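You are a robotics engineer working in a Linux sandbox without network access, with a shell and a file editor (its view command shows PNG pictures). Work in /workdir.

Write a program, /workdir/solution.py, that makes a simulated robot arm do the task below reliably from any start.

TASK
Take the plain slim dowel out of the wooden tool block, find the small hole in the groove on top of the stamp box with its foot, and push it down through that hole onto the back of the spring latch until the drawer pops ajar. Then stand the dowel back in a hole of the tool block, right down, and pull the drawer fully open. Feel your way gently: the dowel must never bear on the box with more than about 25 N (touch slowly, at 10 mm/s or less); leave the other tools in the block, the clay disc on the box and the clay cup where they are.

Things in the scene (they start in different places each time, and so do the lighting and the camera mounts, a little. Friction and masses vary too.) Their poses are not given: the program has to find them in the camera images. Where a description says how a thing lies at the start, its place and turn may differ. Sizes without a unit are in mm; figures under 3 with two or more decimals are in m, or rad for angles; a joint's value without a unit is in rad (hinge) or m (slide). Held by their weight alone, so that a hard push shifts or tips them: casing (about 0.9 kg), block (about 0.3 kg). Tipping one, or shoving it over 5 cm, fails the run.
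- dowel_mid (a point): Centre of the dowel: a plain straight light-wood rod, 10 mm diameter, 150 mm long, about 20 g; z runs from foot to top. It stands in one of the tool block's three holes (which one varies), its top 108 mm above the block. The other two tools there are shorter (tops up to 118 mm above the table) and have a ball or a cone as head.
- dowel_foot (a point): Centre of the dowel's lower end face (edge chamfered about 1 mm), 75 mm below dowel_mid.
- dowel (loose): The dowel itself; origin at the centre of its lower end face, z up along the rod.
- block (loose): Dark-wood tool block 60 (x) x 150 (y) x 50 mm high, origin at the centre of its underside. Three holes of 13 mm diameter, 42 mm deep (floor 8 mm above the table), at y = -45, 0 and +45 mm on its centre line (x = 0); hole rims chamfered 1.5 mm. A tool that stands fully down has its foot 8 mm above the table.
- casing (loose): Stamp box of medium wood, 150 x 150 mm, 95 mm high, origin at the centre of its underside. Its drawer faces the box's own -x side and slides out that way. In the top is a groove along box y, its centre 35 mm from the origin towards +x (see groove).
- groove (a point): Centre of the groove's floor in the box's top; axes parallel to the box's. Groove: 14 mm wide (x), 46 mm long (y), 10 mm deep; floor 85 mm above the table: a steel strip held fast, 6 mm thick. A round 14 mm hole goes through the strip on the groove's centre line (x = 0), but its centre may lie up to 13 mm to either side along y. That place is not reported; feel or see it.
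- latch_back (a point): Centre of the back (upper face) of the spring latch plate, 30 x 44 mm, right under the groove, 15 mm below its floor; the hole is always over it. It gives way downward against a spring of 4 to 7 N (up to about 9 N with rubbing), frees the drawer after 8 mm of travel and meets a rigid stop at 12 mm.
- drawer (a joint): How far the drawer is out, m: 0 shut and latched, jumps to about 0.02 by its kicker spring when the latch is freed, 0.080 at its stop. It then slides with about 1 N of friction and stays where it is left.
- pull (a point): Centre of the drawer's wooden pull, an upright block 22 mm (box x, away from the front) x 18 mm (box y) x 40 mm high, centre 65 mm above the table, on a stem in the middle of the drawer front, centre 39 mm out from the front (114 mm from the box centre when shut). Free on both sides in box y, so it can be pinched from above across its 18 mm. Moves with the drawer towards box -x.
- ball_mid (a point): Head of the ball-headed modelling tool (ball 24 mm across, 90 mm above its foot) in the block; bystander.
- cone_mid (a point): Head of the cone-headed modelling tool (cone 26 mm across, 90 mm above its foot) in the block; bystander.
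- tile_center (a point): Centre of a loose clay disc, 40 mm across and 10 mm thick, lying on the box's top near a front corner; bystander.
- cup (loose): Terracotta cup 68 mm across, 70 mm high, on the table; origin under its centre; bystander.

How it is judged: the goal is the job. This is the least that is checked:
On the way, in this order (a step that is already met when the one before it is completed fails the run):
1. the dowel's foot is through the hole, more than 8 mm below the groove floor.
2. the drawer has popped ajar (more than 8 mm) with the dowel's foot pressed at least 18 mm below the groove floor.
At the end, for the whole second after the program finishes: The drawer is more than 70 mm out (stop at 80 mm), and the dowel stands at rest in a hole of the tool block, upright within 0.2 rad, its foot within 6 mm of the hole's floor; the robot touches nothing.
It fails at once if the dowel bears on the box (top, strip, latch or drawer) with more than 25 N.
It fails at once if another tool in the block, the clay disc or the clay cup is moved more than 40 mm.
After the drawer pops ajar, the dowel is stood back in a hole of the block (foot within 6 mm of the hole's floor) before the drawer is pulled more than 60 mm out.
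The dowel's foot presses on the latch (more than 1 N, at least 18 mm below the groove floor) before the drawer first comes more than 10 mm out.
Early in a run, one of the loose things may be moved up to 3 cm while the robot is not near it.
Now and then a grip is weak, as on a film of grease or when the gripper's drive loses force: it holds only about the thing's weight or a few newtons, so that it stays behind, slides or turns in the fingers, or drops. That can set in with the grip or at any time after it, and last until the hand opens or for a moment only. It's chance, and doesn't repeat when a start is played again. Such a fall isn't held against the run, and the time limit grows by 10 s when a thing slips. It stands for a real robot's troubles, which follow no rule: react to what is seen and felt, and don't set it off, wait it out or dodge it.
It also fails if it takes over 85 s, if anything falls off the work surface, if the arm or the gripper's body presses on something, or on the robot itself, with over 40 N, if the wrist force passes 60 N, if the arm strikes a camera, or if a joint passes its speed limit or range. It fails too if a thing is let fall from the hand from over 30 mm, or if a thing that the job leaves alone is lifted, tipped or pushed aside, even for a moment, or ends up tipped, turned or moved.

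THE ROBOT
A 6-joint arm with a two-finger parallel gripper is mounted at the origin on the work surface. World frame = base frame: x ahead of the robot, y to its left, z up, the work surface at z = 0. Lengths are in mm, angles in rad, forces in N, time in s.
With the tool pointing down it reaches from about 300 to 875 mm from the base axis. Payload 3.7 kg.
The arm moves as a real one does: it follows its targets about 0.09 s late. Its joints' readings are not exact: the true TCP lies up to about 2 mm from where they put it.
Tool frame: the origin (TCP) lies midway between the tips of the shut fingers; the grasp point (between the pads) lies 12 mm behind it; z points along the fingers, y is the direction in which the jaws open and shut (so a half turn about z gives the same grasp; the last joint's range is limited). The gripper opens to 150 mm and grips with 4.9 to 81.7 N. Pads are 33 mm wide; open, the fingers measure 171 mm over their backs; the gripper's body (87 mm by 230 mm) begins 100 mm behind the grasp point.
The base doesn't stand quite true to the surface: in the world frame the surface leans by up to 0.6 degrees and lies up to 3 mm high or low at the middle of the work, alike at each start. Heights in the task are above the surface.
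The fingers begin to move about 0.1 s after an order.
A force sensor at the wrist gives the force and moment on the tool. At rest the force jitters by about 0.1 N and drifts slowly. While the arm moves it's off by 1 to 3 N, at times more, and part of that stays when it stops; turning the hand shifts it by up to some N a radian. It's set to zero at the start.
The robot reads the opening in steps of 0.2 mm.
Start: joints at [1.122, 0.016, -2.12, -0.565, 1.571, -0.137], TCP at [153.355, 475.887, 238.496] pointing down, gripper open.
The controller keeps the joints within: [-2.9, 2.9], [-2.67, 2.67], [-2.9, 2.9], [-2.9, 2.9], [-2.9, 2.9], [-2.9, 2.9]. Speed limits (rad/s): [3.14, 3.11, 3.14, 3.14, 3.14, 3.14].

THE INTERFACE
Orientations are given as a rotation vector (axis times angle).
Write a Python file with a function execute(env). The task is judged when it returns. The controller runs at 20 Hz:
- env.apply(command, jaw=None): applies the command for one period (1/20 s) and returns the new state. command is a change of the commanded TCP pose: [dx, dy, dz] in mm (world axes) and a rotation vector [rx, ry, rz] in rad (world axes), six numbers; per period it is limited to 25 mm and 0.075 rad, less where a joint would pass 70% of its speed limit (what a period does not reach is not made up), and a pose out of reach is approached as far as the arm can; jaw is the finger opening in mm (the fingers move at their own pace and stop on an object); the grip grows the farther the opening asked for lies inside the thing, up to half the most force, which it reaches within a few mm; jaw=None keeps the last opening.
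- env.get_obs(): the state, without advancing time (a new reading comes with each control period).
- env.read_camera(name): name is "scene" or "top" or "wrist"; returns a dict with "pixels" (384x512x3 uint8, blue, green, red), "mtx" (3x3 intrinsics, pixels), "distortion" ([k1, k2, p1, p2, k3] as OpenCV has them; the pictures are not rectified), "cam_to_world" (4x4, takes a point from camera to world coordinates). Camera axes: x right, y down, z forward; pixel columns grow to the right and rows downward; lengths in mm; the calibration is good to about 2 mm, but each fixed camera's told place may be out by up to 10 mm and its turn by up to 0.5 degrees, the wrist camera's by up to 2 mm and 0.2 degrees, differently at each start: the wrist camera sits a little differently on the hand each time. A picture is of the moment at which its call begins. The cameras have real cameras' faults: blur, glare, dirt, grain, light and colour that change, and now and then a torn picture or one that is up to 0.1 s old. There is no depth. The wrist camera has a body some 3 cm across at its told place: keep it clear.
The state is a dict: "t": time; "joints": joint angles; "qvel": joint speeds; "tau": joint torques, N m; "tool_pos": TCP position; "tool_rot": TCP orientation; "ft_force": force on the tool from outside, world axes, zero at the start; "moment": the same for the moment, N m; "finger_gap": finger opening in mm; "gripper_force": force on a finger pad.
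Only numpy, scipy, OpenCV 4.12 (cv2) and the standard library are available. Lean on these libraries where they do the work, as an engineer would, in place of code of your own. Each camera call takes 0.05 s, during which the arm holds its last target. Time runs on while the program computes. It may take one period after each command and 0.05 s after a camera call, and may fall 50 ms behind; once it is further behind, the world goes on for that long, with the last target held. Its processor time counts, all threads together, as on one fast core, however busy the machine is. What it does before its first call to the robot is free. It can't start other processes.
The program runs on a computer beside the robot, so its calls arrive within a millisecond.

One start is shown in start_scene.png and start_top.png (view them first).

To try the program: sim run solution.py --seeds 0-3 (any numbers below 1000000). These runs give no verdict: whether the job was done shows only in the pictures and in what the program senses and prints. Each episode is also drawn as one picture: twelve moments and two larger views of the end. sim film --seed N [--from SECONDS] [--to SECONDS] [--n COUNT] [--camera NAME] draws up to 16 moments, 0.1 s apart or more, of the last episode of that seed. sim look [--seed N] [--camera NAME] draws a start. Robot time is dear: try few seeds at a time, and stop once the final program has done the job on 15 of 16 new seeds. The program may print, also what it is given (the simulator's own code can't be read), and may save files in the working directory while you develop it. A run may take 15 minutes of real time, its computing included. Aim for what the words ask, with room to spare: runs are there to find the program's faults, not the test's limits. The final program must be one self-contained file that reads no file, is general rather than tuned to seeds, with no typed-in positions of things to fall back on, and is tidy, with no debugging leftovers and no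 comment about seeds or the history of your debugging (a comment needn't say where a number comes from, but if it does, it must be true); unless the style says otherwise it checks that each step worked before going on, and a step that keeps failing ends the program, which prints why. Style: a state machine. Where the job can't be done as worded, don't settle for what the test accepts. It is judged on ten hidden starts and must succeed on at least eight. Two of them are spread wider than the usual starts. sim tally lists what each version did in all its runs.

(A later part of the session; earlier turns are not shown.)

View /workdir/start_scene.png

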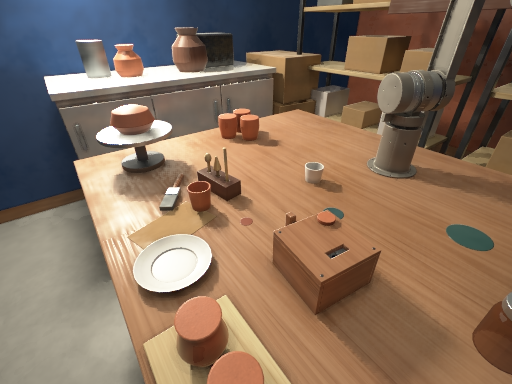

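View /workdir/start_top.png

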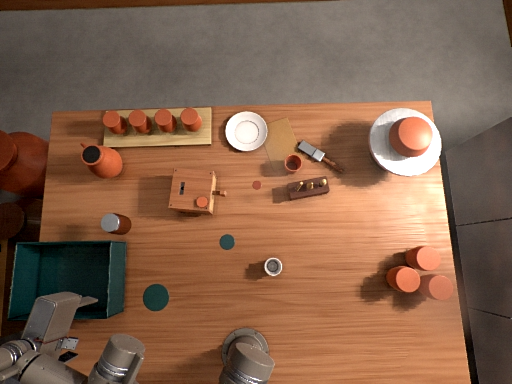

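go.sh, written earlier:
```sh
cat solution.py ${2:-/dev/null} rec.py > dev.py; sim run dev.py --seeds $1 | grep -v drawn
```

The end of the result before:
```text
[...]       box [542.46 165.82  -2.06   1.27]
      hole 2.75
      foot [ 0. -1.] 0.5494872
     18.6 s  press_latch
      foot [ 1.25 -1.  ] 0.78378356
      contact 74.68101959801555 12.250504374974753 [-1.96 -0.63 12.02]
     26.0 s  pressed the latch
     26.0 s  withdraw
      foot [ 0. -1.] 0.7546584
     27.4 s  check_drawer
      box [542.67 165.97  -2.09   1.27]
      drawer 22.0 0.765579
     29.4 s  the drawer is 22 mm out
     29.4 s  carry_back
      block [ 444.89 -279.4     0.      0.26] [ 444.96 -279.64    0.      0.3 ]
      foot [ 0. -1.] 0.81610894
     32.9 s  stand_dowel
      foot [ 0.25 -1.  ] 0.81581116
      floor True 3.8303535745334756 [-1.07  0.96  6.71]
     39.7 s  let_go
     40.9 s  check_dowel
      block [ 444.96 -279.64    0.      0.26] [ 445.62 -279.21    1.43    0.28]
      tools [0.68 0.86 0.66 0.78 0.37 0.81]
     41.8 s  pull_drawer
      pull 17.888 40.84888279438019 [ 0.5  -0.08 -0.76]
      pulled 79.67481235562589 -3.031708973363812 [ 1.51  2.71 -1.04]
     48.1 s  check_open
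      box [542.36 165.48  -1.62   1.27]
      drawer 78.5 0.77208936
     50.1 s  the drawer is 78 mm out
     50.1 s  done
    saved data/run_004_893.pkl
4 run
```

```bash
cd /workdir; ls -t pics | head -4; python3 tr.py 6 36 41.2 2; python3 tr.py 6 45.5 49 2; cp pics/$(ls -t pics | grep _1.png | head -1) m.png
```

View /workdir/m.png

```text
film_42_4.png
film_42_3.png
film_42_2.png
film_42_1.png
36.08 [ 433.27 -221.02  139.89] [ 0.00 -0.01 -0.87] [-2.36  2.67 -1.07] [-0.02  0.02 -0.04] 9.1 40.9 None
36.17 [ 433.32 -221.14  137.56] [ 0.00  0.00  0.00] [-2.79  2.45 -0.74] [-0.02  0.03 -0.06] 9.1 40.9 None
36.27 [ 433.62 -221.42  137.89] [ 0.00  0.00  0.00] [-2.77  2.68 -0.23] [-0.02  0.01 -0.06] 9.1 40.9 None
36.38 [ 433.65 -221.50  138.10] [ 0.00  0.00  0.00] [-2.66  2.50  0.14] [-0.02  0.02 -0.05] 9.1 40.9 None
36.58 [ 434.07 -221.85  138.59] [-0.00  0.12 -1.49] [-2.65  2.55  0.20] [-0.00  0.02 -0.05] 9.1 40.9 None
36.67 [ 434.65 -222.26  137.28] [-0.00  0.12 -1.49] [-2.48  2.08  0.66] [-0.03  0.02 -0.04] 9.1 40.9 None
36.77 [ 433.61 -221.53  133.20] [ 0.00  0.00  0.00] [-2.04  2.75 -0.87] [-0.03  0.02 -0.06] 9.1 40.9 None
36.88 [ 433.21 -221.25  131.87] [ 0.00  0.00  0.00] [-2.55  2.34 -0.08] [-0.02  0.02 -0.05] 9.1 40.9 None
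36.98 [ 433.31 -221.32  131.97] [ 0.00  0.00  0.00] [-2.53  2.18  0.11] [-0.02  0.02 -0.05] 9.1 40.9 None
37.08 [ 433.31 -221.32  131.96] [ 0.00  0.00  0.00] [-2.56  2.33  0.16] [-0.04  0.03 -0.05] 9.1 40.9 None
37.17 [ 433.34 -221.24  131.96] [ 0.00  0.00  0.00] [-2.45  2.37  0.01] [-0.02  0.03 -0.05] 9.1 40.9 None
37.27 [ 433.41 -221.13  131.97] [ 0.00  0.00 -0.49] [-2.63  2.48 -0.15] [-0.01  0.03 -0.05] 9.1 40.9 None
37.38 [ 434.06 -221.48  132.26] [ 0.00  0.00 -0.49] [-2.43  2.88  0.00] [-0.01  0.01 -0.05] 9.1 40.9 None
37.48 [ 434.10 -221.45  131.26] [ 0.00  0.00 -0.49] [-2.27  2.45  0.03] [-0.02  0.02 -0.06] 9.1 40.9 None
37.58 [ 433.82 -221.24  129.83] [ 0.00  0.00 -0.49] [-2.34  2.58 -0.28] [-0.00  0.02 -0.05] 9.1 40.9 None
37.67 [ 433.72 -221.16  128.65] [ 0.00  0.00 -0.49] [-2.34  2.70 -0.20] [-0.02  0.01 -0.05] 9.1 40.9 None
37.77 [ 433.70 -221.14  127.61] [ 0.00  0.00 -0.49] [-2.34  2.60 -0.36] [-0.01  0.02 -0.05] 9.1 40.9 None
37.88 [ 433.68 -221.13  126.59] [ 0.00  0.00 -0.49] [-2.59  2.50 -0.09] [-0.01  0.03 -0.05] 9.1 40.9 None
37.98 [ 433.67 -221.12  125.58] [ 0.00  0.00 -0.49] [-2.59  2.95 -0.10] [-0.02  0.03 -0.06] 9.1 40.9 None
38.08 [ 433.67 -221.11  124.59] [ 0.00  0.00 -0.49] [-2.64  2.77 -0.20] [-0.02  0.02 -0.05] 9.1 40.9 None
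38.17 [ 433.66 -221.11  123.59] [ 0.00  0.00 -0.49] [-2.58  2.67  0.13] [-0.03  0.02 -0.04] 9.1 40.9 None
38.27 [ 433.66 -221.11  122.60] [ 0.00  0.00 -0.49] [-1.72  2.53 -0.13] [-0.02  0.01 -0.05] 9.1 40.9 None
38.38 [ 433.58 -221.06  121.56] [ 0.00  0.00 -0.49] [-2.71  2.60  0.45] [ 0.10  0.21 -0.05] 9.1 40.8 None
38.48 [ 433.52 -221.01  120.46] [ 0.00  0.00 -1.45] [-3.00  2.86  0.20] [ 0.11  0.24 -0.05] 9.1 40.8 None
38.58 [ 433.81 -221.22  118.55] [ 0.00  0.00 -1.45] [-2.76  3.22  0.20] [ 0.10  0.21 -0.04] 9.1 40.8 None
38.67 [ 433.69 -221.13  115.35] [ 0.00  0.00 -1.45] [-2.34  2.76 -0.13] [-0.02  0.02 -0.04] 9.1 40.8 None
38.77 [ 433.65 -221.10  112.29] [ 0.00  0.00 -1.45] [-2.46  2.73  0.25] [-0.04  0.02 -0.04] 9.1 40.8 None
38.88 [ 433.65 -221.10  109.40] [ 0.00  0.00 -1.45] [-2.42  2.24 -0.29] [-0.02  0.01 -0.05] 9.1 40.8 None
38.98 [ 433.66 -221.11  106.54] [ 0.00  0.00 -1.45] [-2.78  2.62  0.02] [-0.03  0.01 -0.05] 9.1 40.8 None
39.08 [ 433.66 -221.11  103.67] [ 0.00  0.00 -1.45] [-2.70  2.88 -0.14] [-0.03  0.03 -0.06] 9.1 40.8 None
39.17 [ 433.66 -221.11  100.79] [ 0.00  0.00 -1.45] [-2.52  2.81  0.20] [-0.02  0.03 -0.06] 9.1 40.8 None
39.27 [ 433.65 -221.10   97.88] [ 0.00  0.00 -1.45] [-2.81  2.61 -0.08] [-0.03  0.04 -0.04] 9.1 40.8 None
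39.38 [ 433.65 -221.10   94.98] [-0.00  0.00 -1.45] [-2.54  2.97 -0.05] [-0.01  0.05 -0.06] 9.1 40.8 None
39.48 [ 433.61 -221.07   92.09] [ 0.00  0.00 -0.40] [-2.61  3.05 -0.39] [-0.03  0.01 -0.06] 9.1 40.8 None
39.58 [ 433.38 -220.92   90.29] [ 0.00  0.00 -0.40] [-2.55  2.69 -0.31] [-0.01  0.02 -0.06] 9.1 40.8 None
39.67 [ 433.67 -221.12   89.95] [ 0.00  0.00 -0.40] [-3.19  3.02  0.48] [ 0.08  0.23 -0.06] 9.1 40.8 None
39.77 [ 433.66 -221.11   89.30] [ 0.00  0.00 -0.40] [-3.08  3.06  0.31] [ 0.06  0.19 -0.05] 9.1 40.8 None
39.88 [ 433.66 -221.11   88.49] [ 0.00  0.00 -0.40] [-3.48  2.68  0.01] [ 0.06  0.16 -0.06] 9.1 40.8 None
39.98 [ 433.66 -221.11   87.64] [ 0.00  0.00 -0.40] [-3.14  2.56  0.14] [ 0.07  0.17 -0.04] 9.1 40.8 None
40.08 [ 433.66 -221.11   86.81] [ 0.00  0.00 -0.40] [-3.20  2.63 -0.06] [ 0.06  0.15 -0.05] 9.1 40.8 None
40.17 [ 433.66 -221.11   85.99] [ 0.00  0.00 -0.40] [-3.10  3.05  0.16] [ 0.05  0.15 -0.05] 9.1 40.8 None
40.27 [ 433.65 -221.11   85.18] [-0.00  0.00 -0.40] [-2.98  2.76  0.03] [ 0.04  0.14 -0.05] 9.1 40.8 None
40.38 [ 433.65 -221.10   84.38] [ 0.00  0.00 -0.40] [-3.11  2.94  0.25] [ 0.05  0.17 -0.06] 9.1 40.8 None
40.48 [ 433.65 -221.10   83.57] [ 0.00  0.00 -0.40] [-3.15  2.89  0.11] [ 0.06  0.15 -0.06] 9.1 40.8 None
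40.58 [ 433.64 -221.11   82.77] [ 0.00  0.00 -0.40] [-3.00  2.85 -0.15] [ 0.08  0.15 -0.05] 9.1 40.8 None
40.67 [ 433.64 -221.11   81.97] [ 0.00  0.00 -0.40] [-2.99  2.83  0.14] [ 0.07  0.15 -0.06] 9.1 40.8 None
40.77 [ 433.63 -221.11   81.17] [ 0.00  0.00 -0.40] [-2.99  3.21  0.12] [ 0.09  0.15 -0.04] 9.1 40.8 None
40.88 [ 434.12 -221.41   81.01] [ 0.00  0.00  1.14] [-4.63  4.74  8.52] [ 0.57  0.71 -0.06] 9.1 40.8 None
40.98 [ 434.03 -221.32   81.08] [ 0.00  0.00  0.00] [-2.54  3.27  3.70] [ 0.15  0.16 -0.05] 9.1 40.8 34
41.08 [ 433.56 -221.01   80.69] [ 0.00  0.00  0.00] [-2.45  2.81  0.29] [-0.03  0.01 -0.04] 20.0 0.0 34
41.17 [ 433.45 -220.93   80.66] [ 0.00  0.00  0.00] [-2.28  2.60  0.02] [-0.02  0.01 -0.03] 31.8 0.0 None
45.58 [ 519.50  187.15   66.64] [ 0.00  0.00  0.00] [-2.67  1.69 -0.65] [-0.03  0.02 -0.04] 40.1 0.0 None
45.67 [ 520.20  187.31   66.61] [ 0.00  0.00  0.00] [-2.98  1.75  0.03] [-0.02  0.03 -0.06] 40.1 0.0 None
45.77 [ 520.44  187.36   67.00] [ 0.00  0.00  0.00] [-2.72  1.84  0.16] [-0.02  0.00 -0.03] 40.1 0.0 None
45.88 [ 520.55  187.39   67.24] [ 0.00  0.00  0.00] [-2.89  1.77  0.19] [-0.02  0.02 -0.05] 40.1 0.0 None
45.98 [ 520.58  187.40   67.29] [ 0.00  0.00  0.00] [-2.85  1.96  0.24] [-0.02  0.02 -0.05] 40.1 0.0 0
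46.08 [ 520.65  187.54   67.35] [ 0.00  0.00  0.00] [-2.88  2.00 -0.06] [-0.01 -0.01 -0.04] 36.1 0.0 0
46.17 [ 520.72  187.70   67.43] [ 0.00  0.00  0.00] [-3.01  1.93 -0.17] [-0.03  0.00 -0.06] 20.8 0.0 None
46.27 [ 520.72  187.72   67.44] [ 0.00  0.00  0.00] [-3.70  0.67  0.21] [-0.26  0.07 -0.01] 17.9 40.8 None
46.38 [ 520.83  187.51   67.43] [ 0.64 -2.09  0.00] [-3.97  3.53 -0.74] [ 0.26  0.10 -0.09] 17.9 40.8 None
46.48 [ 522.07  184.11   67.44] [ 0.66 -2.09 -0.07] [-3.43  3.90 -1.80] [ 0.25  0.02 -0.09] 17.9 40.8 None
46.58 [ 523.65  179.46   67.43] [ 0.64 -2.09 -0.10] [-3.93  2.93 -3.30] [ 0.21  0.03 -0.00] 17.9 40.8 None
46.67 [ 525.09  174.82   67.41] [ 0.65 -2.09 -0.12] [-3.40  3.64 -3.52] [ 0.26  0.03  0.02] 17.9 40.8 None
46.77 [ 526.45  170.40   67.39] [ 0.66 -2.08 -0.13] [-3.07  2.83 -3.51] [ 0.23  0.07  0.02] 17.9 40.8 None
46.88 [ 527.87  166.11   67.34] [ 0.66 -2.08 -0.13] [-4.15  3.34 -0.81] [ 0.16  0.36  0.02] 17.9 40.8 None
46.98 [ 529.39  161.90   67.27] [ 0.62 -2.10  0.03] [-5.48  2.80  3.06] [ 0.11  0.63  0.09] 17.9 40.8 None
47.08 [ 530.70  157.72   67.27] [ 0.61 -2.10  0.09] [-3.15  3.86  1.44] [ 0.24  0.18  0.07] 17.9 40.8 None
47.17 [ 531.93  153.51   67.26] [ 0.66 -2.09  0.00] [-2.97  3.65  0.31] [ 0.28  0.09  0.01] 17.9 40.8 None
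47.27 [ 533.15  149.31   67.20] [ 0.67 -2.08  0.08] [-2.15  3.94  3.19] [ 0.33 -0.06 -0.07] 17.9 40.8 None
47.38 [ 534.42  145.13   67.20] [ 0.67 -2.08  0.05] [-2.06  3.28  2.45] [ 0.33 -0.09 -0.10] 17.9 40.8 None
47.48 [ 535.70  140.96   67.18] [ 0.70 -2.07  0.06] [-1.68  3.65  1.98] [ 0.34 -0.19 -0.14] 17.9 40.8 None
47.58 [ 536.74  137.56   67.17] [ 0.17 -0.37  0.04] [-1.67  2.73  1.47] [ 0.26 -0.23 -0.11] 17.9 40.8 None
47.67 [ 537.04  136.65   67.17] [ 0.15 -0.37  0.04] [-1.85  3.23  1.57] [ 0.32 -0.23 -0.13] 17.9 40.8 None
47.77 [ 537.20  136.16   67.16] [ 0.15 -0.36  0.05] [-2.02  3.87  1.91] [ 0.31 -0.22 -0.18] 17.9 40.8 None
47.88 [ 537.40  135.51   67.16] [ 0.15 -0.36  0.04] [-1.95  3.75  1.79] [ 0.32 -0.22 -0.18] 17.9 40.8 None
47.98 [ 537.64  134.76   67.16] [ 0.15 -0.36  0.04] [-1.78  3.63  1.33] [ 0.33 -0.28 -0.21] 17.9 40.9 None
48.08 [ 537.89  134.00   67.16] [ 0.15 -0.36  0.03] [-1.64  3.31  0.90] [ 0.33 -0.31 -0.20] 17.9 40.9 None
48.17 [ 538.13  133.24   67.17] [ 0.14 -0.36  0.01] [-1.50  3.59 -0.11] [ 0.34 -0.34 -0.19] 17.9 40.9 None
48.27 [ 538.31  132.61   67.16] [ 0.16 -0.36 -0.02] [-2.61  4.31  0.25] [ 0.53 -0.16 -0.16] 17.9 40.9 None
48.38 [ 538.50  131.95   67.16] [ 0.12 -0.37  0.00] [-2.99  4.42 -0.61] [ 0.52 -0.10 -0.12] 17.9 40.9 None
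48.48 [ 538.72  131.18   67.17] [ 0.12 -0.37 -0.01] [-3.09  4.17 -1.12] [ 0.49 -0.07 -0.07] 17.9 40.9 None
48.58 [ 538.97  130.38   67.17] [ 0.13 -0.37 -0.04] [-3.14  3.98 -1.25] [ 0.48 -0.02 -0.06] 17.9 40.9 None
48.67 [ 539.31  129.68   67.16] [-0.20  0.64  0.00] [-3.59  3.70 -1.14] [ 0.43  0.02  0.00] 17.9 40.9 None
48.77 [ 539.35  129.64   67.16] [ 0.00  0.00  0.00] [-3.92  3.72 -0.61] [ 0.34  0.10  0.02] 17.9 40.9 40
48.88 [ 539.57  129.27   67.27] [ 0.00  0.00  0.00] [-2.66  2.01  0.15] [-0.03  0.03 -0.05] 28.7 0.0 40
48.98 [ 539.62  129.28   67.30] [ 0.00  0.00  0.00] [-2.66  2.10  0.37] [-0.04  0.01 -0.06] 38.5 0.0 None
```

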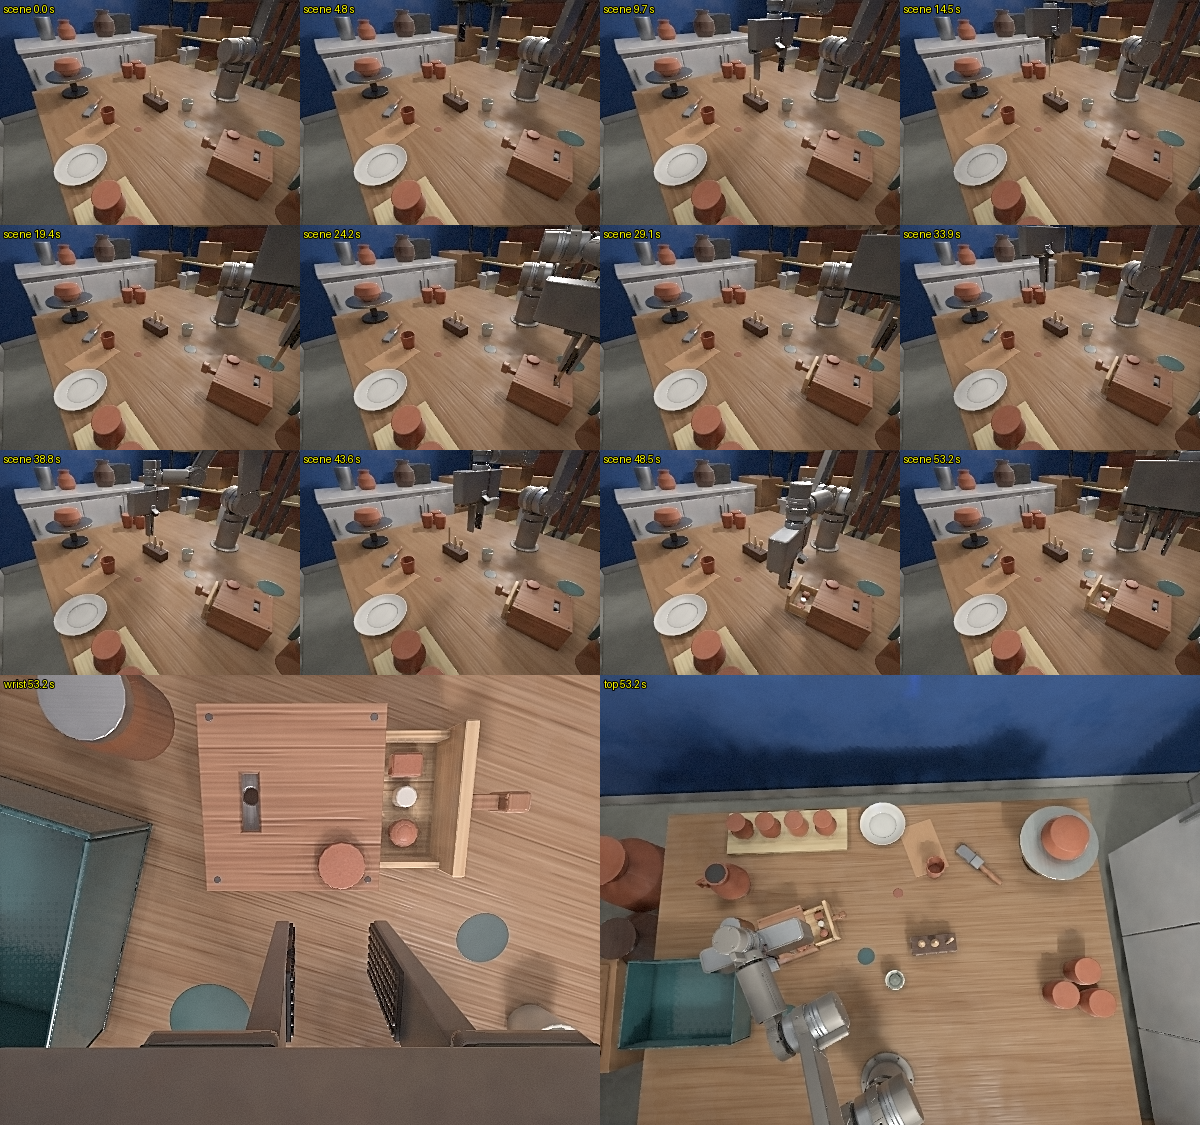

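```bash
cd /workdir; python3 - <<'E'
s=open('solution.py').read()
s=s.replace("35.0, 66.0,","35.0, 65.2,")
s=s.replace('''                arm.slide(out, 2, TOUCH_SPEED)
                drag = arm.load @ out
                arm.slide(out, 7, TOUCH_SPEED, lambda: arm.load @ out < drag - 1.5)
''','''                arm.slide(out, 7.5, TOUCH_SPEED, lambda: arm.load @ out < -3)
''')
s=s.replace('''        over = place(self.block, 0, self.socket_y, 122)
        self.hover(np.r_[over[:2], max(over[2], arm.goal[2] - grip.length - 30)])
''','''        over = place(self.block, 0, self.socket_y, 0) - grip.offset(arm.turn)
        arm.move(np.r_[over[:2], arm.goal[2] - 30], settle=0)
''')
open('solution.py','w').write(s)
E
bash go.sh 11-22 > o.txt; cat > summ.sh <<'E'
grep -vE "find_b|  block|  box|  foot|_dowel$|check_|find_hole|press_latch|withdraw|carry_back|let_go|pull_drawer|printed|  drawer|pressed the|  tools|  hole|  pull " $1 | cut -c1-150 | sed 's/(forces.*limit)//'
E
bash summ.sh o.txt
```

```text
seed 11: ran (52.07 s, 0.17 s of it while the program computed)
  peaks : {'wrist_N': 13.57, 'joint_speed': 0.53}
      cam [-1.01  4.12] 0.0 [0.71 0.83 0.57 0.79 0.47 0.8 ]
      contact 69.11329390546966 12.311515525356583 [-2.07 -1.17 12.88]
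     30.4 s  the drawer is 21 mm out
      floor True 8.613362913848718 [-1.08  0.8   5.92]
      pulled 80.55639823688787 -2.092409909096526 [ 0.49  2.05 -0.25]
     50.7 s  the drawer is 77 mm out
     50.7 s  done
    saved data/run_008_646.pkl
seed 12: ran (52.02 s, 0.17 s of it while the program computed)
  peaks : {'wrist_N': 13.14, 'joint_speed': 0.5}
      cam [1.1  2.01] 0.0 [0.65 0.83 0.58 0.78 0.39 0.78]
      contact 68.35719608981309 12.297277065621245 [-2.28 -1.22 12.51]
     30.8 s  the drawer is 21 mm out
      floor True 10.428731319331462 [-2.55  1.19  7.17]
      pulled 80.55010547134862 -2.528107994745065 [ 0.6   2.46 -0.18]
     50.6 s  the drawer is 77 mm out
     50.6 s  done
    saved data/run_009_575.pkl
seed 13: ran (52.37 s, 0.22 s of it while the program computed)
  peaks : {'wrist_N': 13.22, 'joint_speed': 0.49}
      cam [0.64 4.14] 0.0 [0.53 0.87 0.69 0.81 0.38 0.79]
      contact 69.56624074002085 12.30174544389942 [-1.87  0.18 13.22]
     30.4 s  the drawer is 21 mm out
      floor True 8.768489949493016 [-0.27  0.25  4.5 ]
      pulled 80.76930236267256 -1.2058655264786504 [ 0.58  1.39 -0.15]
     51.0 s  the drawer is 76 mm out
     51.0 s  done
    saved data/run_007_254.pkl
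seed 14: ran (51.02 s, 0.17 s of it while the program computed)
  peaks : {'wrist_N': 12.63, 'joint_speed': 0.49}
      cam [-0.44  2.69] 45.0 [0.59 0.56 0.73 0.72 0.76 0.43]
      contact 70.86499086983484 12.273980315746456 [-1.33  0.95 12.58]
     29.7 s  the drawer is 21 mm out
      floor True 7.280246547218852 [-1.03  0.48  5.3 ]
      pulled 80.53256422372918 -2.7942658546975934 [-0.78  2.69  0.34]
     49.6 s  the drawer is 76 mm out
     49.6 s  done
    saved data/run_010_434.pkl
seed 15: ran (51.66 s, 0.16 s of it while the program computed)
  peaks : {'wrist_N': 12.42, 'joint_speed': 0.49}
      cam [-0.11  0.53] 0.0 [0.59 0.83 0.56 0.75 0.39 0.81]
      contact 69.21147049654414 12.297192148339548 [-1.68 -0.79 12.45]
     30.3 s  the drawer is 20 mm out
      floor True 9.422924596566787 [-1.54  0.59  6.41]
      pulled 80.19260445011821 -2.8530430944698475 [-0.6   2.79  1.03]
     50.3 s  the drawer is 76 mm out
     50.3 s  done
    saved data/run_011_943.pkl
seed 16: ran (57.32 s, 0.17 s of it while the program computed)
  peaks : {'wrist_N': 11.93, 'joint_speed': 0.55}
      cam [-0.49  2.37] -45.0 [0.65 0.61 0.6  0.5  0.8  0.77]
     12.5 s  the grip has gone weak
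      contact 69.44060232559363 12.287016906335282 [-1.82 -1.45 12.12]
     35.4 s  the drawer is 21 mm out
      floor True 9.888978400672542 [-1.54  0.54  6.88]
      pulled 80.29567406181502 -2.361369963051641 [0.73 2.29 1.01]
     55.9 s  the drawer is 76 mm out
     55.9 s  done
    saved data/run_014_0.pkl
seed 17: ran (51.31 s, 0.16 s of it while the program computed)
  peaks : {'wrist_N': 12.39, 'joint_speed': 0.49}
      cam [1.54 2.61] -45.0 [0.8  0.63 0.46 0.38 0.75 0.79]
      contact 70.34556071717095 12.286380355365935 [-1.94 -0.18 12.13]
     29.8 s  the drawer is 21 mm out
      floor True 8.836185489643626 [-0.5   0.66  4.55]
      pulled 80.29662905387859 -2.7215243016290165 [ 0.35  2.7  -0.06]
     49.9 s  the drawer is 77 mm out
     49.9 s  done
    saved data/run_012_354.pkl
seed 18: ran (51.41 s, 0.16 s of it while the program computed)
  peaks : {'wrist_N': 12.75, 'joint_speed': 0.5}
      cam [-0.59  3.08] 0.0 [0.62 0.8  0.46 0.74 0.45 0.77]
      contact 69.73853853108197 12.290378515308277 [-2.65 -1.14 12.5 ]
     30.1 s  the drawer is 21 mm out
      floor True 9.25933665664121 [-1.06  0.95  5.13]
      pulled 80.66972650695932 -1.976549195019477 [ 0.94  1.78 -0.91]
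     50.0 s  the drawer is 77 mm out
     50.0 s  done
    saved data/run_013_690.pkl
seed 19: ran (75.07 s, 0.17 s of it while the program computed)
  peaks : {'wrist_N': 12.68, 'joint_speed': 0.55}
      cam [0.35 1.84] 0.0 [0.54 0.86 0.59 0.81 0.36 0.77]
      contact 69.624403708657 12.297998496100234 [-1.91 -1.28 12.46]
     30.2 s  the drawer is 20 mm out
      floor True 8.761258930487188 [-0.7   0.5   4.51]
      pulled 80.7016197718877 -2.0241729109096407 [0.36 2.01 0.45]
     50.3 s  the drawer is 76 mm out
      pulled 82.6876698280259 -2.883162511577226 [1.14 2.66 2.01]
     58.1 s  the drawer is 76 mm out
      pulled 82.77736574436041 -2.4059193600555617 [0.55 2.35 1.93]
     65.9 s  the drawer is 76 mm out
      pulled 82.75453524127118 -2.422007143149608 [0.79 2.29 2.35]
     73.7 s  the drawer is 76 mm out
    saved data/run_018_477.pkl
seed 20: ran (59.63 s, 0.17 s of it while the program computed)
  peaks : {'wrist_N': 12.39, 'joint_speed': 0.52}
      cam [0.   2.44] -45.0 [0.79 0.65 0.51 0.42 0.77 0.82]
      contact 70.0325391444493 12.280620909953285 [-1.45 -0.41 12.03]
     30.0 s  the drawer is 21 mm out
      floor True 8.101800747770056 [-1.18  0.97  4.25]
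      pulled 80.62058634023742 -0.7024622311546044 [ 1.1   0.71 -0.2 ]
     50.4 s  the drawer is 76 mm out
      pulled 82.41800871979017 -2.161042595175616 [0.33 2.16 2.02]
     58.2 s  the drawer is 77 mm out
     58.2 s  done
    saved data/run_017_374.pkl
seed 21: ran (51.03 s, 0.17 s of it while the program computed)
  peaks : {'wrist_N': 13.23, 'joint_speed': 0.5}
      cam [1.66 3.71] 45.0 [0.63 0.58 0.71 0.77 0.79 0.49]
      contact 69.83569773554366 12.317845665215657 [-2.5  -1.05 12.89]
     30.0 s  the drawer is 21 mm out
      floor True 8.366460687439272 [-0.62  0.42  5.37]
      pulled 80.57201331185809 -2.0110912318726464 [ 0.98  1.8  -0.16]
     49.6 s  the drawer is 76 mm out
     49.6 s  done
    saved data/run_015_421.pkl
seed 22: ran (50.72 s, 0.17 s of it while the program computed)
  peaks : {'wrist_N': 12.26, 'joint_speed': 0.51}
      cam [0.3  2.79] 45.0 [0.61 0.61 0.72 0.79 0.77 0.54]
      contact 70.3399793244153 12.29573897198651 [-1.61 -0.18 12.62]
     29.6 s  the drawer is 21 mm out
      floor True 8.712762182791778 [-0.79  0.32  3.68]
      pulled 79.91639389555894 -3.0444402352793456 [0.3  3.09 1.27]
     49.3 s  the drawer is 77 mm out
     49.3 s  done
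    saved data/run_016_109.pkl
12 run
```

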